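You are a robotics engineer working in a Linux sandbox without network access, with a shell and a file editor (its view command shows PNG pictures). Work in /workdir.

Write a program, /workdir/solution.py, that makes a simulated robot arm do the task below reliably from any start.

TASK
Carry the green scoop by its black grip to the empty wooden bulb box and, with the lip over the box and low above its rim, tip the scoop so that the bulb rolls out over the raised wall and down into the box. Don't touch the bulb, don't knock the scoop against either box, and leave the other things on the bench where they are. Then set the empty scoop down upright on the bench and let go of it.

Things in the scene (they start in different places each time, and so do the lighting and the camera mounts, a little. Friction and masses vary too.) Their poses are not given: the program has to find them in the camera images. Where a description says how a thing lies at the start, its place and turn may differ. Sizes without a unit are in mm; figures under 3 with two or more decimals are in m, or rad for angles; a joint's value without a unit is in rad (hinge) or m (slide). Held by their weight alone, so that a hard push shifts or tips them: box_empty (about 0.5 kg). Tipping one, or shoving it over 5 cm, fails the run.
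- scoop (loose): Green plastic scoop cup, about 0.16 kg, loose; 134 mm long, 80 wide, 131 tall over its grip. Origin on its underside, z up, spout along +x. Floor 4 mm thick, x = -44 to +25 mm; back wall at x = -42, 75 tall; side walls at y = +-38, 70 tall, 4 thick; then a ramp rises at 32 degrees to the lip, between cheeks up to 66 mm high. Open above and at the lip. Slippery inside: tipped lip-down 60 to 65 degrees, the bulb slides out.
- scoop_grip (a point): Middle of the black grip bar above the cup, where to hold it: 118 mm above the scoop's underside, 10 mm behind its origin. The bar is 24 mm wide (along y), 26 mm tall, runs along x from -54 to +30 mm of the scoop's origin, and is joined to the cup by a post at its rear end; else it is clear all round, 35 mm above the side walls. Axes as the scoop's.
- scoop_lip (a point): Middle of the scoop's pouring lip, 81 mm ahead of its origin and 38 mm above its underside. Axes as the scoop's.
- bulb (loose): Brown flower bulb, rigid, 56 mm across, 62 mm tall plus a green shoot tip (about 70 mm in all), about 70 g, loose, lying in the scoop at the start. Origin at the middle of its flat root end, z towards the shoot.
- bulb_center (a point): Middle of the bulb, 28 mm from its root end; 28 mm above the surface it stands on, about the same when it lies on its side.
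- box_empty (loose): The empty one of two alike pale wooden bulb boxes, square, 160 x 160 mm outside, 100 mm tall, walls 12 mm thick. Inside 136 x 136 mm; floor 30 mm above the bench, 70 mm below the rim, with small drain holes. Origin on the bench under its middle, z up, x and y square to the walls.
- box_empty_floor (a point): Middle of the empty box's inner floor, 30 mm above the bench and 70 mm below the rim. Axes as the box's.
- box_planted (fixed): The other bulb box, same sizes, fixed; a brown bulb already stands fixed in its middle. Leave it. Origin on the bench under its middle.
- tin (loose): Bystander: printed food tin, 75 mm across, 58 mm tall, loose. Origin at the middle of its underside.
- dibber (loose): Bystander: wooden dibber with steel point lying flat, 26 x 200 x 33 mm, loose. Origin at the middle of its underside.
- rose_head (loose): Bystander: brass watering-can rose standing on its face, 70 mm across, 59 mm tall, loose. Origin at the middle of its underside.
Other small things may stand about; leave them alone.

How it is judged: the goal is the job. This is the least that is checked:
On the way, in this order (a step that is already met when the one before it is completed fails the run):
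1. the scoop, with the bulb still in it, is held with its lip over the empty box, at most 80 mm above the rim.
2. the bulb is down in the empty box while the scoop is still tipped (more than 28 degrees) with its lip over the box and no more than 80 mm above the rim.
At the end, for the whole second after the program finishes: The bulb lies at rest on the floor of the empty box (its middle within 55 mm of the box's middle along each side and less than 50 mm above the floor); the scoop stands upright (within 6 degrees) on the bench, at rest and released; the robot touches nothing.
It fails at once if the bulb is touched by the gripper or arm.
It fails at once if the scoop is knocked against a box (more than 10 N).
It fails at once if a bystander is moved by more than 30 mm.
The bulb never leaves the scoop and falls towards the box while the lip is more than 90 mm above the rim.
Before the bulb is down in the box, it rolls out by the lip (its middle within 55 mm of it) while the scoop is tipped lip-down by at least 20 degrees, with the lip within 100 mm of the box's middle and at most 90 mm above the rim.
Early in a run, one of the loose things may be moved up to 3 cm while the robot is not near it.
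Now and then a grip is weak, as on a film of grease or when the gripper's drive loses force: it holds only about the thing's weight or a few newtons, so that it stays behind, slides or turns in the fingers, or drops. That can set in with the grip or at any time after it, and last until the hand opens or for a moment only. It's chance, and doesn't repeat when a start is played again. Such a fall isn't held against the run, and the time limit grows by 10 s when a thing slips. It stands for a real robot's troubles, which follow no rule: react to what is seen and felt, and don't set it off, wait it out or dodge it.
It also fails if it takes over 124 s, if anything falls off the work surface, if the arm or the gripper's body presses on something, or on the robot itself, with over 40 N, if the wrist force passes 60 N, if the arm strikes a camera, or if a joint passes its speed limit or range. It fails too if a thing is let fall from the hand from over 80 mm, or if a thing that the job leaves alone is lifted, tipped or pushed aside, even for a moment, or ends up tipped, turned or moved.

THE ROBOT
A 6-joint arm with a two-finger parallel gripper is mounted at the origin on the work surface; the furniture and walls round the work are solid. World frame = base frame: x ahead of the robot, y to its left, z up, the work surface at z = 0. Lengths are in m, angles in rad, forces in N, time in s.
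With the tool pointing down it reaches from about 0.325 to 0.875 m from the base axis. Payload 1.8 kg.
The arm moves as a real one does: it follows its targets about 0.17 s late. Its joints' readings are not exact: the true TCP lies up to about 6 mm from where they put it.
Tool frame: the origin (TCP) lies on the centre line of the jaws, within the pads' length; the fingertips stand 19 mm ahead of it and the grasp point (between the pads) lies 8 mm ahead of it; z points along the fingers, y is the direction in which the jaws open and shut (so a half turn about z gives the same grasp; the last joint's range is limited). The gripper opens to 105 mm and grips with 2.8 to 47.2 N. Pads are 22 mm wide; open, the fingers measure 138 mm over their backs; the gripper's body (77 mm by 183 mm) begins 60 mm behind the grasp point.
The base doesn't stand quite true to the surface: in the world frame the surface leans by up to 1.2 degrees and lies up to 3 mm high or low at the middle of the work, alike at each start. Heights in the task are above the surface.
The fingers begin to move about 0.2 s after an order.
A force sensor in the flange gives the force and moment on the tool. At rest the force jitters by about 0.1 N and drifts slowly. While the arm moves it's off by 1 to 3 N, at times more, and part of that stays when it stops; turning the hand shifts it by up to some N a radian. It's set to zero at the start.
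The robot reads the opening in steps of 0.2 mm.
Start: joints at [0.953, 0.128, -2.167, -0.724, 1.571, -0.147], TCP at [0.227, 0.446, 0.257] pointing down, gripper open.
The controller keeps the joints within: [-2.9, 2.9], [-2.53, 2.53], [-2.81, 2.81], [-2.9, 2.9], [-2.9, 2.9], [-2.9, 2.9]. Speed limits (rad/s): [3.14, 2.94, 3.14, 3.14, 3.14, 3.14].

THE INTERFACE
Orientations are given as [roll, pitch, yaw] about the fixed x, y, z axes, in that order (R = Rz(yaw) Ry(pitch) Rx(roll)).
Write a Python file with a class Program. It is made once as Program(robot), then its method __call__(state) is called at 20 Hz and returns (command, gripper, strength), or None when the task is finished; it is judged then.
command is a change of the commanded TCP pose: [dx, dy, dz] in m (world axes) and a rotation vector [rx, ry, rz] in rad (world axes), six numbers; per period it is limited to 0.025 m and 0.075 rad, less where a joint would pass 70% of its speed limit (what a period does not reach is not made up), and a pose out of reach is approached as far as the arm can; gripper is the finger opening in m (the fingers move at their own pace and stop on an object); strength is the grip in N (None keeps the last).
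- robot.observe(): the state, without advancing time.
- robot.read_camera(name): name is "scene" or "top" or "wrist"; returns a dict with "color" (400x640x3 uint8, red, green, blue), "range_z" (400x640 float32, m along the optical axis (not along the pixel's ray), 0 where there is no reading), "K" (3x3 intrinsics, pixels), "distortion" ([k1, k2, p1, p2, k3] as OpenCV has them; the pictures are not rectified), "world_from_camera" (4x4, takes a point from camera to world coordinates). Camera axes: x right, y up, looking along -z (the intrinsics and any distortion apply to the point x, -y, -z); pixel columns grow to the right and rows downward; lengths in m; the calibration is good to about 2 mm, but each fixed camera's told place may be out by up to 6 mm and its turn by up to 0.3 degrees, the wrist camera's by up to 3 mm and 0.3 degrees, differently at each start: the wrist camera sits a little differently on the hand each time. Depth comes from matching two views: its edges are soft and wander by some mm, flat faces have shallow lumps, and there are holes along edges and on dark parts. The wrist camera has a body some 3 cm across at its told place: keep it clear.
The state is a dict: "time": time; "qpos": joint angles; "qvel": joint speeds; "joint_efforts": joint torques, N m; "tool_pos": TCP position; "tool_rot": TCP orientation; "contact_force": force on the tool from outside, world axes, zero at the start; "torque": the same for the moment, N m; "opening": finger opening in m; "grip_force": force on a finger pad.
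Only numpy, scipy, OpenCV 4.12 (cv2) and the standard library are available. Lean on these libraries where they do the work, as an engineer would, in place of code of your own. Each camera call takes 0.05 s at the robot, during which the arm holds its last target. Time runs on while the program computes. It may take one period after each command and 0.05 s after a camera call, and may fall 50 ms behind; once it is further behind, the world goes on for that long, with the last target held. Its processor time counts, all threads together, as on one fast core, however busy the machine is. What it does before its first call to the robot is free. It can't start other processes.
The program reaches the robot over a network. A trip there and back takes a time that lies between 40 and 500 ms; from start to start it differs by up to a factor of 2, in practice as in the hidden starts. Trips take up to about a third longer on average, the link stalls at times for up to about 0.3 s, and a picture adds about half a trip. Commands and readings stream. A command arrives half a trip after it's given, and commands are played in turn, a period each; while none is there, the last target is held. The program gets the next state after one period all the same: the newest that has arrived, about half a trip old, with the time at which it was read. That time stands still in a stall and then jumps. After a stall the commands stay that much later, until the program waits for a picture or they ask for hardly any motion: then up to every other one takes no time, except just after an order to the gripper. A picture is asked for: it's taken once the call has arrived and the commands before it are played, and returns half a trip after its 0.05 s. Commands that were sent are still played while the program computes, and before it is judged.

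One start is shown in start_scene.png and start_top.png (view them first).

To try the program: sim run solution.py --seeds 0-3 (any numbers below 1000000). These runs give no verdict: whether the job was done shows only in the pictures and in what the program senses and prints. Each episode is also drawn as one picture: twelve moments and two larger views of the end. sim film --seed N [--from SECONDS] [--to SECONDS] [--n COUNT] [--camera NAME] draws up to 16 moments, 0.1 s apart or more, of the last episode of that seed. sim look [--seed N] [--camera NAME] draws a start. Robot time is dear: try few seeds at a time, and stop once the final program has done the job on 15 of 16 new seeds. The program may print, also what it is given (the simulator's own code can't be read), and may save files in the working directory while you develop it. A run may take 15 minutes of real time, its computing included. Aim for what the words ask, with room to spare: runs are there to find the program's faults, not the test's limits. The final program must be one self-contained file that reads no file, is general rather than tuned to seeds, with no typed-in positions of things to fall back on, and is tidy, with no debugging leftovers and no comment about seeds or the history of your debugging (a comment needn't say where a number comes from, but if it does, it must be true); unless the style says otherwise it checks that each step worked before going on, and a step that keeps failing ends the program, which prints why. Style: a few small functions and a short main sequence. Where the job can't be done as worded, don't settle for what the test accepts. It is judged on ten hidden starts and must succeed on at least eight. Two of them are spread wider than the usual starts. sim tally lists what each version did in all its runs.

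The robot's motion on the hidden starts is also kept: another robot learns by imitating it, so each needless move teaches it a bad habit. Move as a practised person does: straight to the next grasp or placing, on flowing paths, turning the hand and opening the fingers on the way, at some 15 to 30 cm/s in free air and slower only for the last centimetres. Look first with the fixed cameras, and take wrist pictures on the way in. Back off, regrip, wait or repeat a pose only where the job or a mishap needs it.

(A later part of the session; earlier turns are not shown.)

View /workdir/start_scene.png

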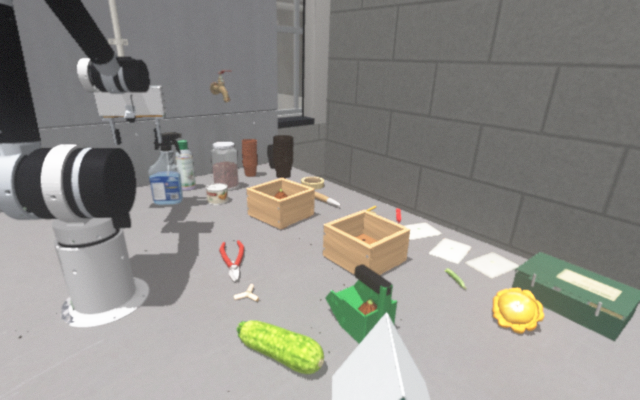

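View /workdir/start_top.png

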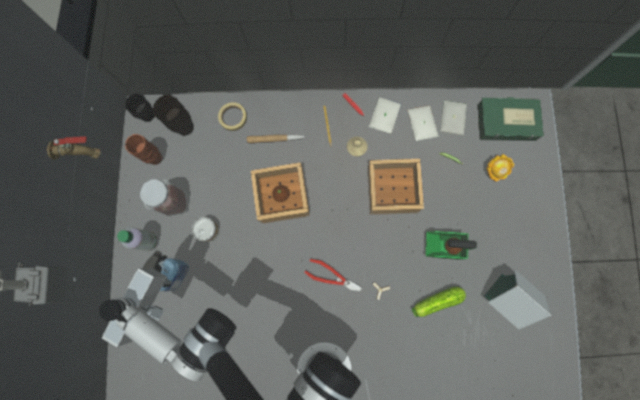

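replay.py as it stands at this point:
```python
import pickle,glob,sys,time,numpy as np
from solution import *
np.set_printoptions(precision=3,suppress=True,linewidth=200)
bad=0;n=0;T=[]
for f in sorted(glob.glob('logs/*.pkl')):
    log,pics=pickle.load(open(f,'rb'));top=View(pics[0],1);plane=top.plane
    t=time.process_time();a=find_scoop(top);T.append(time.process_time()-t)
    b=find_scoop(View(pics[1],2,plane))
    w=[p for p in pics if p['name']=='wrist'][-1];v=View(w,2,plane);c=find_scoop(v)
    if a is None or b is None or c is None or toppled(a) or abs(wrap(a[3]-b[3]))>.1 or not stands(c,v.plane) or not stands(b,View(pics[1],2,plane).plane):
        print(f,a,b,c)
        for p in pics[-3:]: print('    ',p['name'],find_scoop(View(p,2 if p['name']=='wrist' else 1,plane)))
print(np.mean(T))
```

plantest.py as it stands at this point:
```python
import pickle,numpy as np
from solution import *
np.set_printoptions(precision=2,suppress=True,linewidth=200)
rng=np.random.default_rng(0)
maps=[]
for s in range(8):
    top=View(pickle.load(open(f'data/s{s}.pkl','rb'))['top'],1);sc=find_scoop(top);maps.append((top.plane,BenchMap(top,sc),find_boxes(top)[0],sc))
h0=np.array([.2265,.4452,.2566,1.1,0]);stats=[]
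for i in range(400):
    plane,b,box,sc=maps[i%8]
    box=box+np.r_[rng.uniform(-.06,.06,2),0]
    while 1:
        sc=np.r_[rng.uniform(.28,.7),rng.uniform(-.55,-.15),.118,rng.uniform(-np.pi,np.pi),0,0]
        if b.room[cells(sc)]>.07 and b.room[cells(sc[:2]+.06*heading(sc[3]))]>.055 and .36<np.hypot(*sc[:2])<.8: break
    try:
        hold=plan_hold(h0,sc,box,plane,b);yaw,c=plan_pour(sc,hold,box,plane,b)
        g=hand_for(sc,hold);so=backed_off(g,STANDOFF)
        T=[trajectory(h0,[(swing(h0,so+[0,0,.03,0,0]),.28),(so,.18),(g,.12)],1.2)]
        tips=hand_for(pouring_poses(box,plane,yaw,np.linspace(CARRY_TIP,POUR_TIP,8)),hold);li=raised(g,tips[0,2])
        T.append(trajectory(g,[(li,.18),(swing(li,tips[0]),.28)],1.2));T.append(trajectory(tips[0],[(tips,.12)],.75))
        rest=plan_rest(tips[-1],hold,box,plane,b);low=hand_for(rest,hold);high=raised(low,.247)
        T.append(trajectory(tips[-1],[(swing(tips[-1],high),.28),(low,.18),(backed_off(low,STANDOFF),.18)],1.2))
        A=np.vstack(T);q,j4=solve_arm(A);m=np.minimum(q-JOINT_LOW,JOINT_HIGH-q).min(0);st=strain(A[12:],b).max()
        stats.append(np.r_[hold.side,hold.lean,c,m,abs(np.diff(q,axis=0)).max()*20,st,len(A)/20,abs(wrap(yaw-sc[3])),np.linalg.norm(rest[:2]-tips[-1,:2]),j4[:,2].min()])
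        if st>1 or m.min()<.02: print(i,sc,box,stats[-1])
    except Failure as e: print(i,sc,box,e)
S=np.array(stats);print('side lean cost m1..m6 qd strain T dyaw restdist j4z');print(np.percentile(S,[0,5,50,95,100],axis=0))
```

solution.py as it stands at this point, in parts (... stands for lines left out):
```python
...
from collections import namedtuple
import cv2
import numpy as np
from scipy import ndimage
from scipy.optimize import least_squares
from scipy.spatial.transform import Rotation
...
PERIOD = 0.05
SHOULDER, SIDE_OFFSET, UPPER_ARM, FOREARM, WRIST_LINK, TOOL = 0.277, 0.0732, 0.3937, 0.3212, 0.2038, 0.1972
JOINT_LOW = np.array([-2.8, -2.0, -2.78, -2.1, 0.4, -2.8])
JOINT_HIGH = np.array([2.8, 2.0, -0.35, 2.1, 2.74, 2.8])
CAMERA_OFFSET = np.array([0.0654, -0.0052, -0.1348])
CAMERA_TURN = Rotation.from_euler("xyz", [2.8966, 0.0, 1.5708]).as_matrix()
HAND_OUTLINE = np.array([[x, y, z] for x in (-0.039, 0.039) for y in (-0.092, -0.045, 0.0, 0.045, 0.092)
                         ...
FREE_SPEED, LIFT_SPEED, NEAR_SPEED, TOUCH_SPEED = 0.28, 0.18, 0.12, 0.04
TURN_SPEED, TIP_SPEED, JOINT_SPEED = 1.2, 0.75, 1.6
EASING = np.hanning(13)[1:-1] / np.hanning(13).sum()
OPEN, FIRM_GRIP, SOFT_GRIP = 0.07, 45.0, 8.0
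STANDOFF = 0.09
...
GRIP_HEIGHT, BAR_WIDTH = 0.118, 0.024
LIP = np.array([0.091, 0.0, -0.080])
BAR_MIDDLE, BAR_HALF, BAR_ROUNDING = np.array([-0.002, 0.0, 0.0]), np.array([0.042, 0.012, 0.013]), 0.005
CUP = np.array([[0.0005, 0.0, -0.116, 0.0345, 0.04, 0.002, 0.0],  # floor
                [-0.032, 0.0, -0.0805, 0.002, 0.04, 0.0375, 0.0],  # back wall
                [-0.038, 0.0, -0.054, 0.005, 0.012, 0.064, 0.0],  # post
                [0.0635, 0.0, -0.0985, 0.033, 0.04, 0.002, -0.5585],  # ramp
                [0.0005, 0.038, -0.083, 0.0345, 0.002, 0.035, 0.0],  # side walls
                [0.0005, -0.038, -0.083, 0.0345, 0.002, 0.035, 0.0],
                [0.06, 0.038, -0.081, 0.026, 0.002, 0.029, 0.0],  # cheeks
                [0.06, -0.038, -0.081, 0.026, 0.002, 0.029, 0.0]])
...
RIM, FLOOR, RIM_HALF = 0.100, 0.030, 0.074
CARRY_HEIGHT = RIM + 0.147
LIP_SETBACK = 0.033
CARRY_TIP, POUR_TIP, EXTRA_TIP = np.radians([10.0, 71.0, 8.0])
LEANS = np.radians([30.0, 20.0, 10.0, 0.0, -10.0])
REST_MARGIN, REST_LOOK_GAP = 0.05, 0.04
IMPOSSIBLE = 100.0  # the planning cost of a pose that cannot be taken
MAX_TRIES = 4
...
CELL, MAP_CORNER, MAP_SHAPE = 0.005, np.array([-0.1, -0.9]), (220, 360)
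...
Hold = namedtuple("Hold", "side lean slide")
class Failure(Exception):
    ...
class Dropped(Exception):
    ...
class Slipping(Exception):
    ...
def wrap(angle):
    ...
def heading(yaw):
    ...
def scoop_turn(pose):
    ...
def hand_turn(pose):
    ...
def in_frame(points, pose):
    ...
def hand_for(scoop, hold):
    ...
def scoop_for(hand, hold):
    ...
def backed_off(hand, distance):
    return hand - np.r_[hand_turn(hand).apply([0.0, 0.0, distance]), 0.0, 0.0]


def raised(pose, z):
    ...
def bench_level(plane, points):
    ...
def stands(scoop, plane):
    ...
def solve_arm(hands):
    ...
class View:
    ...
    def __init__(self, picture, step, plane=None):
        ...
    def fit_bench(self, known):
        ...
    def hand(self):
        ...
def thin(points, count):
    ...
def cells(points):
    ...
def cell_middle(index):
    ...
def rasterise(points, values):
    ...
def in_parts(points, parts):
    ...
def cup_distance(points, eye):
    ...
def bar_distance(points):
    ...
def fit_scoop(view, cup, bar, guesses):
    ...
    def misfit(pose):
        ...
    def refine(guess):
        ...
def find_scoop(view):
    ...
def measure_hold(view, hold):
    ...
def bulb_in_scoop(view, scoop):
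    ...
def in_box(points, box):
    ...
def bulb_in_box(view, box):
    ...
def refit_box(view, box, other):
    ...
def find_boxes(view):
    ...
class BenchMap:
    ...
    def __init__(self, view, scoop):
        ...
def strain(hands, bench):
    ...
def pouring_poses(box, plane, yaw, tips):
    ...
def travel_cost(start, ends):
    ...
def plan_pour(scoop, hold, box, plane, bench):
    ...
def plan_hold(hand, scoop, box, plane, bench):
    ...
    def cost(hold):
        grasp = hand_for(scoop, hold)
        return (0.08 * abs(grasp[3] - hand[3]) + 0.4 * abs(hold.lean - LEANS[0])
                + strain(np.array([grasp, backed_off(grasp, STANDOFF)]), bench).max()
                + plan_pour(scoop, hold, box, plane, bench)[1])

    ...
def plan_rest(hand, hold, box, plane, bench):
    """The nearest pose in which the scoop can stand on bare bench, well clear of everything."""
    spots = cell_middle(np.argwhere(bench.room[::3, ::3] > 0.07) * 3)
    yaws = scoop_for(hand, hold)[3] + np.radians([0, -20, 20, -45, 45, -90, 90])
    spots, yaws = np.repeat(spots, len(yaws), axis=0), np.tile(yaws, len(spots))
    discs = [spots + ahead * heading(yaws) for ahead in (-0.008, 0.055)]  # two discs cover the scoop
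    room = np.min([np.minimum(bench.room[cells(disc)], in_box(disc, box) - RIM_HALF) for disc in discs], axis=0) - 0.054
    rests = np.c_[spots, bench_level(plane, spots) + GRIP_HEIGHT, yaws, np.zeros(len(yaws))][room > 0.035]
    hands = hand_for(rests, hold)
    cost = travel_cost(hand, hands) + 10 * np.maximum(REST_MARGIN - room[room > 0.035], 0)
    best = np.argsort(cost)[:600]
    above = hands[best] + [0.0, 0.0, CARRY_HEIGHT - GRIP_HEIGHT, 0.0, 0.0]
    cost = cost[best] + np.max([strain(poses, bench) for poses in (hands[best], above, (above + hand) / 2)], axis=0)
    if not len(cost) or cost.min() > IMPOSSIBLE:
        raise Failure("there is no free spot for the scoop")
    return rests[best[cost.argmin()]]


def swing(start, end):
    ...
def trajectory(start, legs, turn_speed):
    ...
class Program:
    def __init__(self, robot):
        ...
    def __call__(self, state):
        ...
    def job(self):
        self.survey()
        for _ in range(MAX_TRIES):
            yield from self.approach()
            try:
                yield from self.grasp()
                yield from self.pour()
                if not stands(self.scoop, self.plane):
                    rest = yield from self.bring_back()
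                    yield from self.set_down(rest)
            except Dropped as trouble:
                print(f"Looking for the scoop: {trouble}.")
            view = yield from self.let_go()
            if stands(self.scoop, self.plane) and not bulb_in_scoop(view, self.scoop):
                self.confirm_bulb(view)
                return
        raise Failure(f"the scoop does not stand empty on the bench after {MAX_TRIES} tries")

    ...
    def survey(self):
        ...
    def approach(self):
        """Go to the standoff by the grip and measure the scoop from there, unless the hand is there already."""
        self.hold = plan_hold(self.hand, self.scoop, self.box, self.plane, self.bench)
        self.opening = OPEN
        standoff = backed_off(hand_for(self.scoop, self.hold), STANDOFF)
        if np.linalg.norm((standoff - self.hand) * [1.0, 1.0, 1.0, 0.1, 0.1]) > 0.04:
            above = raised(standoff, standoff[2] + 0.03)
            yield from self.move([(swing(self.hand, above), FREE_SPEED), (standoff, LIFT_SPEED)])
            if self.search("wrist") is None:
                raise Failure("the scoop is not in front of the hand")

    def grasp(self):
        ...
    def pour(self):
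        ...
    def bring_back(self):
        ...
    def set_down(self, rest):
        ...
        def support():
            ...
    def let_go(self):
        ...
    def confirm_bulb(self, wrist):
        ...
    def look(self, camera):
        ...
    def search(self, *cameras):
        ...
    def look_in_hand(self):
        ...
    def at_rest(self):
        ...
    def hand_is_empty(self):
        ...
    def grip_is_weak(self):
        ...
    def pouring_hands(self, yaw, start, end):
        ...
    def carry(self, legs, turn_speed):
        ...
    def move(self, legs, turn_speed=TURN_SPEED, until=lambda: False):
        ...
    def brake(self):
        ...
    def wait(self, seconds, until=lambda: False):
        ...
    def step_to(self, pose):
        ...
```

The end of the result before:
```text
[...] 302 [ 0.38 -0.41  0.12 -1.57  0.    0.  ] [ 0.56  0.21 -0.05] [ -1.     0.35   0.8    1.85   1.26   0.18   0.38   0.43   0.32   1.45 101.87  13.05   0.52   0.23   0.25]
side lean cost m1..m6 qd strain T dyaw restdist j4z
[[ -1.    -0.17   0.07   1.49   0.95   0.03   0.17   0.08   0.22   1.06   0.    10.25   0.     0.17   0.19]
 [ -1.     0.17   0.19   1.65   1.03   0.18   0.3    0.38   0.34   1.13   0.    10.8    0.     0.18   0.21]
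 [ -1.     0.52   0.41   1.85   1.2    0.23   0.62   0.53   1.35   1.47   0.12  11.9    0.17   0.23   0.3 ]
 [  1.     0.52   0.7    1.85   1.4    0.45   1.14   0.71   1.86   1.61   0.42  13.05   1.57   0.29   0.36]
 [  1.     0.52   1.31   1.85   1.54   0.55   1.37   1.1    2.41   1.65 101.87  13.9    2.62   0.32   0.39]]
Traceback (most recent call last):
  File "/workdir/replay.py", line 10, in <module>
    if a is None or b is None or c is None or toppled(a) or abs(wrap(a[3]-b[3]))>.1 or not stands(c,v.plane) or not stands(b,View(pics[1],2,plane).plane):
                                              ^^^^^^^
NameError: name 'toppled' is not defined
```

```bash
cd /workdir; python3 - <<'E'
s=open('solution.py').read()
def rep(a,b):
    global s
    assert a in s,a
    s=s.replace(a,b)
rep('''        return (0.08 * abs(grasp[3] - hand[3]) + 0.4 * abs(hold.lean - LEANS[0])
                + strain(np.array([grasp, backed_off(grasp, STANDOFF)]), bench).max()
''','''        way_in = np.vstack([swing(hand, backed_off(grasp, STANDOFF))[10:], grasp])
        return (0.08 * abs(grasp[3] - hand[3]) + 0.4 * abs(hold.lean - LEANS[0]) + strain(way_in, bench).max()
''')
rep('''            above = raised(standoff, standoff[2] + 0.03)
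            yield from self.move([(swing(self.hand, above), FREE_SPEED), (standoff, LIFT_SPEED)])
''','''            yield from self.move([(swing(self.hand, standoff), FREE_SPEED)])
''')
rep('''        self.survey()
''','''        self.survey()
        loaded = True
''')
rep('''                yield from self.pour()
''','''                if loaded:
                    yield from self.pour()
''')
rep('''            if stands(self.scoop, self.plane) and not bulb_in_scoop(view, self.scoop):
''','''            loaded = bulb_in_scoop(view, self.scoop)
            if not loaded and stands(self.scoop, self.plane):
''')
open('solution.py','w').write(s)
E
sed -i 's/toppled(a) or //' replay.py; OMP_NUM_THREADS=1 python3 replay.py | grep logs
sed -i 's/swing(h0,so+\[0,0,.03,0,0\]),.28),(so,.18)/swing(h0,so),.28)/; s/print(i,sc,box,stats\[-1\])/print(i,sc,box,stats[-1],A[12+strain(A[12:],b).argmax()],strain(A[12:],b).argmax(),[len(t) for t in T])/' plantest.py; OMP_NUM_THREADS=1 python3 plantest.py
```

```text
logs/19966749_1820.pkl [ 0.371 -0.452  0.12   5.578 -0.018 -0.065] [ 0.362 -0.452  0.115  5.577 -0.004  0.01 ] None
logs/19986209_1843.pkl [ 0.396 -0.332  0.126  6.372 -0.036  0.038] [ 0.392 -0.321  0.118  0.099 -0.009  0.007] None
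logs/20003298_1866.pkl [ 0.627 -0.284  0.123  2.094 -0.008 -0.096] [ 0.631 -0.282  0.117  2.029 -0.009 -0.012] None
logs/20034800_1889.pkl [ 0.443 -0.367  0.124  1.841  0.011  0.025] [ 0.437 -0.365  0.118  1.849 -0.01  -0.016] None
logs/20608411_2216.pkl [ 0.371 -0.452  0.12   5.578 -0.018 -0.065] [ 0.362 -0.452  0.115  5.574 -0.003  0.007] None
logs/20629641_2239.pkl [ 0.396 -0.332  0.126  6.372 -0.036  0.038] [ 0.392 -0.321  0.118  6.373 -0.003  0.009] None
logs/20650227_2262.pkl [ 0.627 -0.284  0.123  2.094 -0.008 -0.096] [ 0.631 -0.281  0.117  2.026 -0.008  0.003] None
logs/20679218_2285.pkl [ 0.443 -0.367  0.124  1.841  0.011  0.025] [ 0.436 -0.365  0.118  1.844 -0.011 -0.018] None
logs/20761290_2347.pkl [ 0.533 -0.332  0.118  3.904 -0.048  0.005] [ 0.538 -0.335  0.113  3.894 -0.002 -0.01 ] None
logs/20787486_2369.pkl [ 0.502 -0.319  0.117  0.92  -0.017 -0.052] [ 0.511 -0.32   0.114  0.886 -0.008 -0.002] None
22 [ 0.39 -0.2   0.12  2.4   0.    0.  ] [ 0.65  0.19 -0.05] [ -1.     0.52   0.46   1.85   1.24   0.38   0.76   0.54   1.76   1.1  100.66  11.4    0.     0.22   0.33] [0.27 0.28 0.24 0.66 0.12] 4 [76, 58, 39, 55]
38 [ 0.66 -0.32  0.12 -2.89  0.    0.  ] [ 0.64  0.25 -0.05] [ -1.     0.52   0.61   1.85   1.01   0.39   0.54   0.65   2.02   1.43 100.61  12.35   0.7    0.2    0.3 ] [0.32 0.29 0.24 0.93 0.11] 5 [90, 63, 39, 55]
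133 [ 0.34 -0.53  0.12  2.08  0.    0.  ] [0.43 0.12 0.09] there is no way to hold the scoop and pour within the arm's reach
246 [ 0.43 -0.19  0.12  2.34  0.    0.  ] [ 0.65  0.21 -0.05] [ -1.     0.52   0.44   1.85   1.27   0.41   0.89   0.51   1.68   1.12 100.66  11.35   0.     0.21   0.34] [0.28 0.29 0.24 0.65 0.12] 4 [77, 56, 39, 55]
302 [ 0.38 -0.41  0.12 -1.57  0.    0.  ] [ 0.56  0.21 -0.05] [ -1.     0.35   0.8    1.85   1.26   0.18   0.38   0.43   0.32   1.45 101.87  12.9    0.52   0.23   0.25] [0.35 0.28 0.14 2.09 0.35] 232 [86, 77, 39, 56]
side lean cost m1..m6 qd strain T dyaw restdist j4z
[[ -1.    -0.17   0.07   1.5    0.96   0.03   0.14   0.08   0.21   1.07   0.    10.1    0.     0.17   0.19]
 [ -1.     0.17   0.19   1.66   1.03   0.18   0.27   0.38   0.34   1.12   0.01  10.7    0.     0.18   0.2 ]
 [ -1.     0.52   0.4    1.85   1.2    0.23   0.64   0.52   1.33   1.46   0.16  11.75   0.17   0.23   0.3 ]
 [  1.     0.52   0.7    1.85   1.4    0.44   1.1    0.71   1.86   1.61   0.5   12.9    1.57   0.29   0.36]
 [  1.     0.52   1.31   1.85   1.54   0.53   1.37   1.1    2.47   1.65 101.87  13.75   2.62   0.32   0.39]]
```

```bash
cd /workdir; python3 - <<'E'
s=open('solution.py').read()
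def rep(a,b):
    global s
    assert a in s,a
    s=s.replace(a,b)
rep('''    return hand - np.r_[hand_turn(hand).apply([0.0, 0.0, distance]), 0.0, 0.0]
''','''    return np.concatenate([hand[..., :3] - hand_turn(hand).apply([0.0, 0.0, distance]), hand[..., 3:]], axis=-1)
''')
rep('''    cost = cost[best] + np.max([strain(poses, bench) for poses in (hands[best], above, (above + hand) / 2)], axis=0)
    if not len(cost) or cost.min() > IMPOSSIBLE:
        raise Failure("there is no free spot for the scoop")
''','''    on_the_way = ((above + hand) / 2, above, hands[best], backed_off(hands[best], STANDOFF))
    cost = cost[best] + np.max([strain(poses, bench) for poses in on_the_way], axis=0)
    if cost.min() > IMPOSSIBLE:
        raise Failure("there is no free spot for the scoop within reach")
''')
rep('''    hands = hand_for(rests, hold)
''','''    if not len(rests):
        raise Failure("there is no free spot for the scoop")
    hands = hand_for(rests, hold)
''')
open('solution.py','w').write(s)
E
OMP_NUM_THREADS=1 python3 plantest.py | cut -c1-150; cat solution.py; awk 'length>120' solution.py | wc -l
```

```text
22 [ 0.39 -0.2   0.12  2.4   0.    0.  ] [ 0.65  0.19 -0.05] [ -1.     0.52   0.46   1.85   1.24   0.38   0.76   0.54   1.76   1.1  100.66  11.4    0.
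38 [ 0.66 -0.32  0.12 -2.89  0.    0.  ] [ 0.64  0.25 -0.05] [ -1.     0.52   0.61   1.85   1.01   0.39   0.54   0.65   2.02   1.43 100.61  12.35   0.
133 [ 0.34 -0.53  0.12  2.08  0.    0.  ] [0.43 0.12 0.09] there is no way to hold the scoop and pour within the arm's reach
246 [ 0.43 -0.19  0.12  2.34  0.    0.  ] [ 0.65  0.21 -0.05] [ -1.     0.52   0.44   1.85   1.27   0.41   0.89   0.51   1.68   1.12 100.66  11.35   0
side lean cost m1..m6 qd strain T dyaw restdist j4z
[[ -1.    -0.17   0.07   1.5    0.96   0.03   0.14   0.08   0.21   1.07   0.    10.1    0.     0.17   0.19]
 [ -1.     0.17   0.19   1.66   1.03   0.18   0.27   0.38   0.34   1.12   0.01  10.7    0.     0.18   0.2 ]
 [ -1.     0.52   0.4    1.85   1.2    0.23   0.64   0.52   1.33   1.47   0.16  11.75   0.17   0.23   0.3 ]
 [  1.     0.52   0.7    1.85   1.4    0.44   1.1    0.71   1.86   1.61   0.5   12.9    1.57   0.29   0.36]
 [  1.     0.52   1.31   1.85   1.54   0.53   1.37   1.1    2.47   1.65 100.66  13.75   2.62   0.32   0.39]]
"""Pour a flower bulb from a scoop into the empty box, then set the scoop down.

A pose is [x, y, z, yaw, pitch], with a roll added for the scoop as seen. The
hand's pose is that of the TCP, pitch 0 pointing down. The scoop's pose is that
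of the middle of its grip bar, positive pitch tipping the lip down.
"""
from collections import namedtuple

import cv2
import numpy as np
from scipy import ndimage
from scipy.optimize import least_squares
from scipy.spatial.transform import Rotation

# Arm
PERIOD = 0.05
SHOULDER, SIDE_OFFSET, UPPER_ARM, FOREARM, WRIST_LINK, TOOL = 0.277, 0.0732, 0.3937, 0.3212, 0.2038, 0.1972
JOINT_LOW = np.array([-2.8, -2.0, -2.78, -2.1, 0.4, -2.8])
JOINT_HIGH = np.array([2.8, 2.0, -0.35, 2.1, 2.74, 2.8])
CAMERA_OFFSET = np.array([0.0654, -0.0052, -0.1348])
CAMERA_TURN = Rotation.from_euler("xyz", [2.8966, 0.0, 1.5708]).as_matrix()
HAND_OUTLINE = np.array([[x, y, z] for x in (-0.039, 0.039) for y in (-0.092, -0.045, 0.0, 0.045, 0.092)
                         for z in (-0.052, -0.12)] + [[0.08, 0.0, -0.12]])

# Motion
FREE_SPEED, LIFT_SPEED, NEAR_SPEED, TOUCH_SPEED = 0.28, 0.18, 0.12, 0.04
TURN_SPEED, TIP_SPEED, JOINT_SPEED = 1.2, 0.75, 1.6
EASING = np.hanning(13)[1:-1] / np.hanning(13).sum()
OPEN, FIRM_GRIP, SOFT_GRIP = 0.07, 45.0, 8.0
STANDOFF = 0.09

# Scoop, relative to the middle of its grip. The cup's plates are given by middle, half sizes and pitch.
GRIP_HEIGHT, BAR_WIDTH = 0.118, 0.024
LIP = np.array([0.091, 0.0, -0.080])
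BAR_MIDDLE, BAR_HALF, BAR_ROUNDING = np.array([-0.002, 0.0, 0.0]), np.array([0.042, 0.012, 0.013]), 0.005
CUP = np.array([[0.0005, 0.0, -0.116, 0.0345, 0.04, 0.002, 0.0],  # floor
                [-0.032, 0.0, -0.0805, 0.002, 0.04, 0.0375, 0.0],  # back wall
                [-0.038, 0.0, -0.054, 0.005, 0.012, 0.064, 0.0],  # post
                [0.0635, 0.0, -0.0985, 0.033, 0.04, 0.002, -0.5585],  # ramp
                [0.0005, 0.038, -0.083, 0.0345, 0.002, 0.035, 0.0],  # side walls
                [0.0005, -0.038, -0.083, 0.0345, 0.002, 0.035, 0.0],
                [0.06, 0.038, -0.081, 0.026, 0.002, 0.029, 0.0],  # cheeks
                [0.06, -0.038, -0.081, 0.026, 0.002, 0.029, 0.0]])

# Boxes and pouring. The grip travels high enough for the scoop to swing freely above a rim.
RIM, FLOOR, RIM_HALF = 0.100, 0.030, 0.074
CARRY_HEIGHT = RIM + 0.147
LIP_SETBACK = 0.033
CARRY_TIP, POUR_TIP, EXTRA_TIP = np.radians([10.0, 71.0, 8.0])
LEANS = np.radians([30.0, 20.0, 10.0, 0.0, -10.0])
REST_MARGIN, REST_LOOK_GAP = 0.05, 0.04
IMPOSSIBLE = 100.0  # the planning cost of a pose that cannot be taken
MAX_TRIES = 4

# Bench map: a grid over the space in front of the robot.
CELL, MAP_CORNER, MAP_SHAPE = 0.005, np.array([-0.1, -0.9]), (220, 360)

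# How the scoop sits in the hand: side is +1 with the wrist camera towards the lip, else -1;
# lean is how far the hand leans back from the scoop's upright; slide is the grip in the tool frame.
Hold = namedtuple("Hold", "side lean slide")


class Failure(Exception):
    """The job cannot go on."""


class Dropped(Exception):
    """The scoop is not between the fingers."""


class Slipping(Exception):
    """The scoop is in the fingers, but not held well enough to pour."""


# ---------------------------------------------------------------- geometry

def wrap(angle):
    return (angle + np.pi) % (2 * np.pi) - np.pi


def heading(yaw):
    return np.stack([np.cos(yaw), np.sin(yaw)], axis=-1)


def scoop_turn(pose):
    return Rotation.from_euler("ZXY", pose[[3, 5, 4]])


def hand_turn(pose):
    return Rotation.from_euler("ZY", pose[..., 3:5]) * Rotation.from_euler("X", np.pi)


def in_frame(points, pose):
    return (points - pose[:3]) @ scoop_turn(pose).as_matrix()


def hand_for(scoop, hold):
    """Hand poses that put the scoop at the given poses, with the last joint within a half turn of zero."""
    hand = np.array(scoop, float)[..., :5]
    bearing = np.arctan2(hand[..., 1], hand[..., 0]) - 0.15
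    hand[..., 3] = bearing + wrap(hand[..., 3] + (hold.side < 0) * np.pi - bearing)
    hand[..., 4] = hold.side * (hand[..., 4] - hold.lean)
    hand[..., :3] -= hand_turn(hand).apply(hold.slide)
    return hand


def scoop_for(hand, hold):
    grip = hand[:3] + hand_turn(hand).apply(hold.slide)
    return np.r_[grip, hand[3] + (hold.side < 0) * np.pi, hold.side * hand[4] + hold.lean, 0.0]


def backed_off(hand, distance):
    return np.concatenate([hand[..., :3] - hand_turn(hand).apply([0.0, 0.0, distance]), hand[..., 3:]], axis=-1)


def raised(pose, z):
    return np.r_[pose[:2], z, pose[3:]]


def bench_level(plane, points):
    return points[..., :2] @ plane[:2] + plane[2]


def stands(scoop, plane):
    return max(abs(scoop[4:])) < np.radians(4.0) and scoop[2] - bench_level(plane, scoop) < GRIP_HEIGHT + 0.005


def solve_arm(hands):
    """Joint angles for hand poses, and where the fourth joint then is."""
    turn = hand_turn(hands)
    wrist = hands[:, :3] - turn.apply([0.0, 0.0, TOOL])
    reach = np.sqrt(np.maximum(wrist[:, 0] ** 2 + wrist[:, 1] ** 2 - SIDE_OFFSET ** 2, 1e-6))
    q1 = np.arctan2(wrist[:, 1], wrist[:, 0]) - np.arctan2(SIDE_OFFSET, reach)
    flange = Rotation.from_matrix([[0, -1, 0], [0, 0, -1], [1, 0, 0]])
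    slope, q5, spin = (Rotation.from_euler("z", -q1[:, None]) * turn * flange.inv()).as_euler("YZY").T
    out, up = reach - WRIST_LINK * np.sin(slope), wrist[:, 2] - WRIST_LINK * np.cos(slope) - SHOULDER
    bend = np.arccos(np.clip((out ** 2 + up ** 2 - UPPER_ARM ** 2 - FOREARM ** 2) / (2 * UPPER_ARM * FOREARM), -1, 1))
    q2 = np.arctan2(out, up) - np.arctan2(FOREARM * np.sin(bend), UPPER_ARM + FOREARM * np.cos(bend))
    joint4 = np.c_[heading(q1) * out[:, None], up + SHOULDER]
    return np.c_[q1, q2, -bend, slope - q2 - bend, q5, -spin], joint4


# ---------------------------------------------------------------- perception

class View:
    """One picture as coloured points in the world, with their heights above the bench."""

    def __init__(self, picture, step, plane=None):
        depth = np.ascontiguousarray(picture["range_z"][::step, ::step])
        window = np.ones((3, 3), np.uint8)
        jump = cv2.dilate(depth, window) - cv2.erode(np.where(depth > 0, depth, np.float32(9)), window)
        rows, cols = np.nonzero((depth > 0) & (jump < 0.06 * step * depth))
        pixels = np.c_[cols, rows].astype(np.float32)[:, None] * step
        rays = cv2.undistortPoints(pixels, picture["K"], picture["distortion"])[:, 0]
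        self.camera = picture["world_from_camera"]
        local = np.c_[rays[:, 0], -rays[:, 1], -np.ones(len(rays))] * depth[rows, cols, None]
        self.points = local @ self.camera[:3, :3].T + self.camera[:3, 3]
        hue, sat, self.value = cv2.cvtColor(picture["color"], cv2.COLOR_RGB2HSV)[rows * step, cols * step].T
        self.chroma = sat / 255 * self.value
        self.grey = self.chroma < 7 + 0.12 * self.value
        self.dark = self.grey & (self.value < 105)
        self.green = (hue > 57) & (hue < 75) & (sat > 80) & ~self.grey
        self.brown = (hue < 28) & ~self.grey
        self.plane = self.fit_bench(plane)
        self.height = self.points[:, 2] - bench_level(self.plane, self.points)

    def fit_bench(self, known):
        """The bench as z = a x + b y + c. If its slope is known, only its level is fitted."""
        points = self.points[self.grey & (abs(self.points[:, 2]) < 0.035)][::5]
        if known is not None:
            points = points[np.argsort(np.linalg.norm(points - self.camera[:3, 3], axis=1))[:3000]]
            offset = np.median(points[:, 2] - bench_level(known, points)) if len(points) > 100 else 0.0
            return known + [0.0, 0.0, offset]
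        for tolerance in (0.015, 0.008, 0.005, 0.004):
            plane = np.linalg.lstsq(np.c_[points[:, :2], np.ones(len(points))], points[:, 2], rcond=None)[0]
            points = points[abs(points[:, 2] - bench_level(plane, points)) < tolerance]
        return plane

    def hand(self):
        """The hand's pose at the moment a wrist picture was taken."""
        turn = self.camera[:3, :3] @ CAMERA_TURN.T
        return np.r_[self.camera[:3, 3] - turn @ CAMERA_OFFSET, Rotation.from_matrix(turn).as_euler("ZYX")[:2]]


def thin(points, count):
    return points[::len(points) // count + 1]


def cells(points):
    index = np.floor((points[..., :2] - MAP_CORNER) / CELL).astype(int)
    return tuple(np.moveaxis(np.clip(index, 0, np.array(MAP_SHAPE) - 1), -1, 0))


def cell_middle(index):
    return MAP_CORNER + (np.asarray(index) + 0.5) * CELL


def rasterise(points, values):
    """The greatest value in each cell of the bench map, -1 where there is no point."""
    grid = np.full(MAP_SHAPE, -1.0, np.float32)
    np.maximum.at(grid, cells(points), values.astype(np.float32))
    return grid


def in_parts(points, parts):
    """Points of the scoop's frame in each part's own frame, indexed by axis, point and part."""
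    x, y, z = (points[:, None] - parts[:, :3]).transpose(2, 0, 1)
    c, s = np.cos(parts[:, 6]), np.sin(parts[:, 6])
    return np.stack([c * x - s * z, y, s * x + c * z])


def cup_distance(points, eye):
    """Distance from points to the nearest of the cup's plates, each taken on the side that faces the eye."""
    half = CUP[:, 3:6].T[:, None]
    thickness = half * (half == half.min(axis=0))
    beyond = abs(in_parts(points, CUP) - thickness * np.sign(in_parts(eye[None], CUP))) - (half - thickness)
    return np.linalg.norm(np.maximum(beyond, 0), axis=0).min(axis=1)


def bar_distance(points):
    """Signed distance from points to the grip bar, whose edges are rounded."""
    beyond = abs(points - BAR_MIDDLE) - (BAR_HALF - BAR_ROUNDING)
    return np.linalg.norm(np.maximum(beyond, 0), axis=1) + np.minimum(beyond.max(axis=1), 0) - BAR_ROUNDING


def fit_scoop(view, cup, bar, guesses):
    """Fit the scoop's shape to points on its cup and bar; None if it does not explain them."""
    if len(cup) < 60 or len(bar) < 15:
        return None
    cup, bar = thin(cup, 300), thin(bar, 150)
    points = np.vstack([cup, bar, view.camera[:3, 3]])

    def misfit(pose):
        local = in_frame(points, pose)
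        return np.r_[cup_distance(local[:len(cup)], local[-1]), bar_distance(local[len(cup):-1])]

    def refine(guess):
        return least_squares(lambda step: misfit(guess + step), np.zeros(6), x_scale=[0.01] * 3 + [0.15] * 3,
                             loss="soft_l1", f_scale=0.002, max_nfev=25, ftol=1e-4)

    guesses = sorted(guesses, key=lambda pose: np.minimum(abs(misfit(pose)), 0.03).mean())[:3]
    guess, fit = min(((guess, refine(guess)) for guess in guesses), key=lambda pair: pair[1].cost)
    close = abs(fit.fun) < 0.005 + 0.003 * np.linalg.norm(guess[:3] - view.camera[:3, 3])
    return guess + fit.x if close[:len(cup)].mean() > 0.7 and close[len(cup):].mean() > 0.5 else None


def find_scoop(view):
    """The scoop, more or less upright: a bright patch of green with a dark bar above it. None if there is none."""
    chosen = view.green & (view.height > 0) & (view.height < 0.25)
    green = view.points[chosen]
    beyond_fingers = np.linalg.norm(view.points - view.camera[:3, 3], axis=1) > 0.185
    dark = view.points[view.dark & beyond_fingers & (view.height > 0.11)]
    patches, _ = ndimage.label(ndimage.binary_dilation(rasterise(green, green[:, 2]) > -1, iterations=2))
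    patch = patches[cells(green)]
    for label in np.argsort(-np.bincount(patch, weights=view.chroma[chosen]))[:2]:
        cup = green[patch == label]
        if len(cup) < 60 or np.ptp(cup[:, :2], axis=0).min() < 0.06:
            continue
        bar = dark[np.linalg.norm(dark - np.median(cup, axis=0), axis=1) < 0.135]
        if len(bar) < 15:
            continue
        grip = np.median(bar, axis=0) - [0.0, 0.0, 0.012]
        pose = fit_scoop(view, cup, bar, [np.r_[grip, yaw, 0.0, 0.0] for yaw in np.arange(16) * np.pi / 8])
        if pose is not None and abs(pose[4]) < np.radians(35.0) and abs(pose[5]) < np.radians(20.0):
            return pose
    return None


def measure_hold(view, hold):
    """How the scoop sits in the hand in a wrist picture, for it may have turned or slid. None if it is not seen."""
    hand = view.hand()
    local = hand_turn(hand).inv().apply(view.points - hand[:3])
    near = (np.linalg.norm(local, axis=1) < 0.16) & (abs(local[:, 1]) < 0.048)
    between_pads = (np.linalg.norm(local, axis=1) < 0.07) & (abs(local[:, 1]) < 0.007) & (local[:, 2] > -0.042)
    guesses = [scoop_for(hand, hold._replace(lean=hold.lean + turn)) for turn in np.radians(np.arange(-90, 91, 15))]
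    scoop = fit_scoop(view, view.points[near & view.green], view.points[between_pads & view.dark], guesses)
    if scoop is None:
        return None
    slide = hand_turn(hand).inv().apply(scoop[:3] - hand[:3])
    return Hold(hold.side, scoop[4] - hold.side * hand[4], slide)


def bulb_in_scoop(view, scoop):
    x, y, z = in_frame(view.points[view.brown], scoop).T
    floor = np.maximum(-0.114, LIP[2] - (LIP[0] - x) * np.tan(np.radians(32.0)))
    return np.sum((x > -0.03) & (x < LIP[0]) & (abs(y) < 0.033) & (z > floor + 0.008) & (z < -0.035)) > 25


def in_box(points, box):
    """Distance of points from a box's middle, measured square to its walls; a box is [x, y, yaw]."""
    return abs((points[:, :2] - box[:2]) @ heading(box[2] + np.array([0.0, np.pi / 2])).T).max(axis=1)


def bulb_in_box(view, box):
    return np.sum((in_box(view.points, box) < 0.055) & (view.height > FLOOR + 0.025) & (view.height < RIM)
                  & view.brown) > 20


def refit_box(view, box, other):
    """The box's pose fitted to its rim; unchanged if too little of the rim is in view."""
    rim = view.points[view.brown & (abs(view.height - RIM) < 0.008)]
    rim = thin(rim[(in_box(rim, box) < RIM_HALF + 0.045) & (in_box(rim, other) > RIM_HALF + 0.016)], 400)
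    if len(rim) < 60:
< truncated lines 314-376 >
..."Scoop poses that keep the lip short of the box's middle and the grip at the carrying height."""
    yaw, tips = np.broadcast_arrays(yaw, tips)
    behind = LIP_SETBACK + LIP[0] * np.cos(tips) + LIP[2] * np.sin(tips)
    z = np.full(tips.shape, bench_level(plane, box) + CARRY_HEIGHT)
    return np.concatenate([box[:2] - heading(yaw) * behind[..., None], np.stack([z, yaw, tips], axis=-1)], axis=-1)


def travel_cost(start, ends):
    change = ends - start
    return np.linalg.norm(change[..., :3], axis=-1) + 0.12 * abs(change[..., 3])


def plan_pour(scoop, hold, box, plane, bench):
    """The cheapest direction to pour in with a given hold, and its cost."""
    yaws = scoop[3] + np.arange(36) * np.pi / 18
    lifted = raised(hand_for(scoop, hold), bench_level(plane, scoop) + CARRY_HEIGHT)
    tipping = pouring_poses(box, plane, yaws[:, None], np.linspace(CARRY_TIP, POUR_TIP + EXTRA_TIP, 4))
    tipping = hand_for(tipping.reshape(-1, 5), hold).reshape(len(yaws), -1, 5)
    carrying = np.linspace(lifted, tipping[:, 0], 5, endpoint=False, axis=1)
    paths = np.concatenate([carrying, tipping], axis=1)
    cost = travel_cost(lifted, tipping[:, 0]) + strain(paths.reshape(-1, 5), bench).reshape(len(yaws), -1).max(axis=1)
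    cost += IMPOSSIBLE * (np.ptp(tipping[..., 3], axis=1) > 1.0)
    return yaws[cost.argmin()], cost.min()


def plan_hold(hand, scoop, box, plane, bench):
    """The way to take the scoop that makes the whole job easiest on the arm."""
    def cost(hold):
        grasp = hand_for(scoop, hold)
        way_in = np.vstack([swing(hand, backed_off(grasp, STANDOFF))[10:], grasp])
        return (0.08 * abs(grasp[3] - hand[3]) + 0.4 * abs(hold.lean - LEANS[0]) + strain(way_in, bench).max()
                + plan_pour(scoop, hold, box, plane, bench)[1])

    holds = [Hold(side, lean, np.zeros(3)) for side in (1, -1) for lean in LEANS]
    costs = [cost(hold) for hold in holds]
    if min(costs) > IMPOSSIBLE:
        raise Failure("there is no way to hold the scoop and pour within the arm's reach")
    return holds[np.argmin(costs)]


def plan_rest(hand, hold, box, plane, bench):
    """The nearest pose in which the scoop can stand on bare bench, well clear of everything."""
    spots = cell_middle(np.argwhere(bench.room[::3, ::3] > 0.07) * 3)
    yaws = scoop_for(hand, hold)[3] + np.radians([0, -20, 20, -45, 45, -90, 90])
    spots, yaws = np.repeat(spots, len(yaws), axis=0), np.tile(yaws, len(spots))
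    discs = [spots + ahead * heading(yaws) for ahead in (-0.008, 0.055)]  # two discs cover the scoop
    room = np.min([np.minimum(bench.room[cells(disc)], in_box(disc, box) - RIM_HALF) for disc in discs], axis=0) - 0.054
    rests = np.c_[spots, bench_level(plane, spots) + GRIP_HEIGHT, yaws, np.zeros(len(yaws))][room > 0.035]
    if not len(rests):
        raise Failure("there is no free spot for the scoop")
    hands = hand_for(rests, hold)
    cost = travel_cost(hand, hands) + 10 * np.maximum(REST_MARGIN - room[room > 0.035], 0)
    best = np.argsort(cost)[:600]
    above = hands[best] + [0.0, 0.0, CARRY_HEIGHT - GRIP_HEIGHT, 0.0, 0.0]
    on_the_way = ((above + hand) / 2, above, hands[best], backed_off(hands[best], STANDOFF))
    cost = cost[best] + np.max([strain(poses, bench) for poses in on_the_way], axis=0)
    if cost.min() > IMPOSSIBLE:
        raise Failure("there is no free spot for the scoop within reach")
    return rests[best[cost.argmin()]]


def swing(start, end):
    """Poses from start to end: a straight line, bowed outwards if that would pass too near the base."""
    for bow in np.arange(0.0, 0.3, 0.02):
        path = np.linspace(start, end, 21)
        outwards = path[10, :2] / np.linalg.norm(path[10, :2])
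        path[:, :2] += bow * np.sin(np.linspace(0, np.pi, 21))[:, None] * outwards
        elbow = solve_arm(path)[0][:, 2]
        if elbow.min() >= min(-2.6, elbow[0], elbow[-1]):
            break
    return path[1:]


def trajectory(start, legs, turn_speed):
    """One pose a period along legs of (pose or poses, speed), eased in and out and with rounded corners."""
    path = np.vstack([start] + [poses for poses, _ in legs])
    speeds = np.concatenate([np.full(len(np.atleast_2d(poses)), speed) for poses, speed in legs])
    steps = np.diff(path, axis=0)
    durations = np.max([np.linalg.norm(steps[:, :3], axis=1) / speeds, np.linalg.norm(steps[:, 3:], axis=1) / turn_speed,
                        abs(np.diff(solve_arm(path)[0], axis=0)).max(axis=1) / JOINT_SPEED], axis=0)
    times = np.r_[0.0, np.cumsum(durations + 1e-6)]
    ticks = np.arange(2 - len(EASING), np.ceil(times[-1] / PERIOD) + len(EASING)) * PERIOD
    return np.array([np.convolve(np.interp(ticks, times, axis), EASING, "valid") for axis in path.T]).T


# ---------------------------------------------------------------- the job

class Program:
    def __init__(self, robot):
        self.robot = robot
        self.state = robot.observe()
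        self.hand = np.r_[self.state["tool_pos"], self.state["tool_rot"][[2, 1]]]  # as commanded
        self.velocity = np.zeros(5)
        self.opening, self.strength = self.state["opening"], FIRM_GRIP
        self.plane = self.bench = self.box = self.planted = self.scoop = self.pickup = self.hold = None
        self.steps = self.job()

    def __call__(self, state):
        self.state = state
        try:
            command = next(self.steps, None)
        except Failure as failure:
            print(f"Stopped: {failure}.")
            return None
        return None if command is None else (command, self.opening, self.strength)

    def job(self):
        self.survey()
        loaded = True
        for _ in range(MAX_TRIES):
            yield from self.approach()
            try:
                yield from self.grasp()
                if loaded:
                    yield from self.pour()
                if not stands(self.scoop, self.plane):
                    rest = yield from self.bring_back()
                    yield from self.set_down(rest)
            except Dropped as trouble:
                print(f"Looking for the scoop: {trouble}.")
            view = yield from self.let_go()
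            loaded = bulb_in_scoop(view, self.scoop)
            if not loaded and stands(self.scoop, self.plane):
                self.confirm_bulb(view)
                return
        raise Failure(f"the scoop does not stand empty on the bench after {MAX_TRIES} tries")

    # Steps

    def survey(self):
        top = View(self.robot.read_camera("top"), 1)
        self.plane = top.plane
        self.box, self.planted = find_boxes(top)
        self.scoop = find_scoop(top)
        if self.scoop is None and self.search("scene") is None:
            raise Failure("the scoop is not in view")
        self.bench = BenchMap(top, self.scoop)

    def approach(self):
        """Go to the standoff by the grip and measure the scoop from there, unless the hand is there already."""
        self.hold = plan_hold(self.hand, self.scoop, self.box, self.plane, self.bench)
        self.opening = OPEN
        standoff = backed_off(hand_for(self.scoop, self.hold), STANDOFF)
        if np.linalg.norm((standoff - self.hand) * [1.0, 1.0, 1.0, 0.1, 0.1]) > 0.04:
            yield from self.move([(swing(self.hand, standoff), FREE_SPEED)])
            if self.search("wrist") is None:
                raise Failure("the scoop is not in front of the hand")

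    def grasp(self):
        """Close on the grip, and check on the box while the fingers move."""
        self.pickup = np.r_[self.scoop[:4], 0.0] if stands(self.scoop, self.plane) else None
        grasp = hand_for(self.scoop, self.hold)
        grasp[3] = self.hand[3] + wrap(grasp[3] - self.hand[3])
        yield from self.move([(backed_off(grasp, 0.05), LIFT_SPEED), (grasp, NEAR_SPEED)])
        self.opening, self.strength = 0.0, FIRM_GRIP
        yield from self.wait(PERIOD)
        self.box = refit_box(self.look("top"), self.box, self.planted)
        yield from self.wait(1.5, until=lambda: self.state["grip_force"] > 0.7 * FIRM_GRIP)
        if abs(self.state["opening"] - BAR_WIDTH) > 0.004 or self.grip_is_weak():
            raise Dropped("the fingers did not close firmly on the grip")

    def pour(self):
        """Carry the scoop to the box and tip it about its lip until the bulb is out; break off if it slips."""
        yaw, _ = plan_pour(self.scoop, self.hold, self.box, self.plane, self.bench)
        ready = self.pouring_hands(yaw, CARRY_TIP, CARRY_TIP)[0]
        lifted = raised(self.hand, ready[2])
        try:
            view = yield from self.carry([(lifted, LIFT_SPEED), (swing(lifted, ready), FREE_SPEED)], TURN_SPEED)
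            self.box = refit_box(view, self.box, self.planted)
            for start, end in ((CARRY_TIP, POUR_TIP), (POUR_TIP, POUR_TIP + EXTRA_TIP)):
                view = yield from self.carry([(self.pouring_hands(yaw, start, end), NEAR_SPEED)], TIP_SPEED)
                if not bulb_in_scoop(view, self.scoop):
                    return
            print("The bulb did not roll out.")
        except Slipping as trouble:
            print(f"Setting the scoop down to take it anew: {trouble}.")

    def bring_back(self):
        """Bring the scoop upright to just above a free spot; returns the pose it is to stand in."""
        legs, start, rest = [], self.hand, self.pickup
        if rest is None or np.linalg.norm(self.hand[:2] - rest[:2]) > 0.012:
            sag = bench_level(self.plane, self.hand) + CARRY_HEIGHT - scoop_for(self.hand, self.hold)[2]
            start = raised(self.hand, self.hand[2] + (sag > 0.008) * sag)
            legs, rest = [(start, LIFT_SPEED)], plan_rest(start, self.hold, self.box, self.plane, self.bench)
        low = hand_for(raised(rest, rest[2] + REST_LOOK_GAP), self.hold)
        legs += [(swing(start, raised(low, start[2])), FREE_SPEED), (raised(low, min(low[2], start[2])), LIFT_SPEED)]
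        if (yield from self.move(legs, until=self.hand_is_empty)):
            yield from self.brake()
        self.look_in_hand()
        return rest

    def set_down(self, rest):
        """Lower the scoop until the bench bears it, in a grip soft enough to yield."""
        down = hand_for(raised(rest, bench_level(self.plane, rest) + GRIP_HEIGHT), self.hold)
        legs = [(raised(down, min(down[2] + 0.012, self.hand[2])), NEAR_SPEED), (raised(down, down[2] - 0.002), TOUCH_SPEED)]
        self.strength, hanging = SOFT_GRIP, self.state["contact_force"][2]

        def support():
            return self.state["contact_force"][2] - hanging

        for _ in range(6):
            yield from self.move(legs, until=lambda: support() > 6.0 or self.hand_is_empty())
            yield from self.wait(1.5, until=lambda: support() > 2.5 or self.at_rest())
            if support() > 1.2 or self.hand_is_empty():
                return
            legs = [(raised(self.hand, self.hand[2] - 0.003), TOUCH_SPEED)]
        raise Failure("the scoop does not meet the bench")

    def let_go(self):
        """Open, withdraw and find the scoop, going after it if it has fallen out of view; returns a wrist view."""
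        self.opening = OPEN
        yield from self.wait(1.5, until=lambda: self.state["opening"] > BAR_WIDTH + 0.01)
        yield from self.move([(backed_off(self.hand, STANDOFF), LIFT_SPEED)])
        view = self.search("wrist")
        if view is None and self.search("top", "scene") is not None:
            yield from self.approach()
            view = self.search("wrist")
        if view is None:
            raise Failure("the scoop is not seen upright anywhere; it may have toppled")
        return view

    def confirm_bulb(self, wrist):
        if not (bulb_in_box(wrist, self.box) or any(bulb_in_box(self.look(name), self.box) for name in ("top", "scene"))):
            raise Failure("the scoop is empty, but the bulb cannot be seen in the box")
        print("Done: the bulb is in the box and the scoop stands on the bench.")

    # Sensing

    def look(self, camera):
        """A view from a camera. The wrist camera, which shares the arm's errors, also updates the bench's level."""
        view = View(self.robot.read_camera(camera), 2 if camera == "wrist" else 1, self.plane)
        self.state = self.robot.observe()
        if camera == "wrist":
            self.plane = view.plane
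        return view

    def search(self, *cameras):
        """Find the scoop with the first of the cameras that shows it; returns that view, or None."""
        for camera in cameras:
            view = self.look(camera)
            self.scoop = find_scoop(view)
            if self.scoop is not None:
                return view
        return None

    def look_in_hand(self):
        """Measure how the scoop sits in the hand now; returns the wrist view."""
        view = self.look("wrist")
        hold = measure_hold(view, self.hold)
        if self.hand_is_empty():
            raise Dropped("it has left the fingers")
        self.hold = hold or self.hold
        self.scoop = scoop_for(view.hand(), self.hold)
        return view

    def at_rest(self):
        return np.linalg.norm(self.state["tool_pos"] - self.hand[:3]) < 0.004 and abs(self.state["qvel"]).max() < 0.005

    def hand_is_empty(self):
        return self.state["opening"] < BAR_WIDTH - 0.008

    def grip_is_weak(self):
        return self.state["grip_force"] < 0.3 * FIRM_GRIP

    # Moving

    def pouring_hands(self, yaw, start, end):
        return hand_for(pouring_poses(self.box, self.plane, yaw, np.linspace(start, end, 8)), self.hold)

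    def carry(self, legs, turn_speed):
        """Move the scoop, stopping if the grip weakens; returns a wrist view that shows it has not shifted."""
        before = self.hold
        weak = yield from self.move(legs, turn_speed, until=self.grip_is_weak)
        if weak:
            yield from self.brake()
        view = self.look_in_hand()
        if weak or self.grip_is_weak():
            raise Slipping("the grip went weak")
        if abs(self.hold.lean - before.lean) > np.radians(7.0) or np.linalg.norm(self.hold.slide) > 0.012:
            raise Slipping("it has shifted in the fingers")
        return view

    def move(self, legs, turn_speed=TURN_SPEED, until=lambda: False):
        """Follow the legs; returns True if the condition cut the move short."""
        for pose in trajectory(self.hand, legs, turn_speed):
            if until():
                return True
            yield self.step_to(pose)
        return False

    def brake(self):
        for share in (0.8, 0.75, 0.67, 0.5):
            yield self.step_to(self.hand + share * self.velocity)

    def wait(self, seconds, until=lambda: False):
        for _ in range(round(seconds / PERIOD)):
            if until():
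                return
            yield self.step_to(self.hand)

    def step_to(self, pose):
        turn = hand_turn(pose) * hand_turn(self.hand).inv()
        self.velocity, self.hand = pose - self.hand, pose
        return np.r_[self.velocity[:3], turn.as_rotvec()]
3
```

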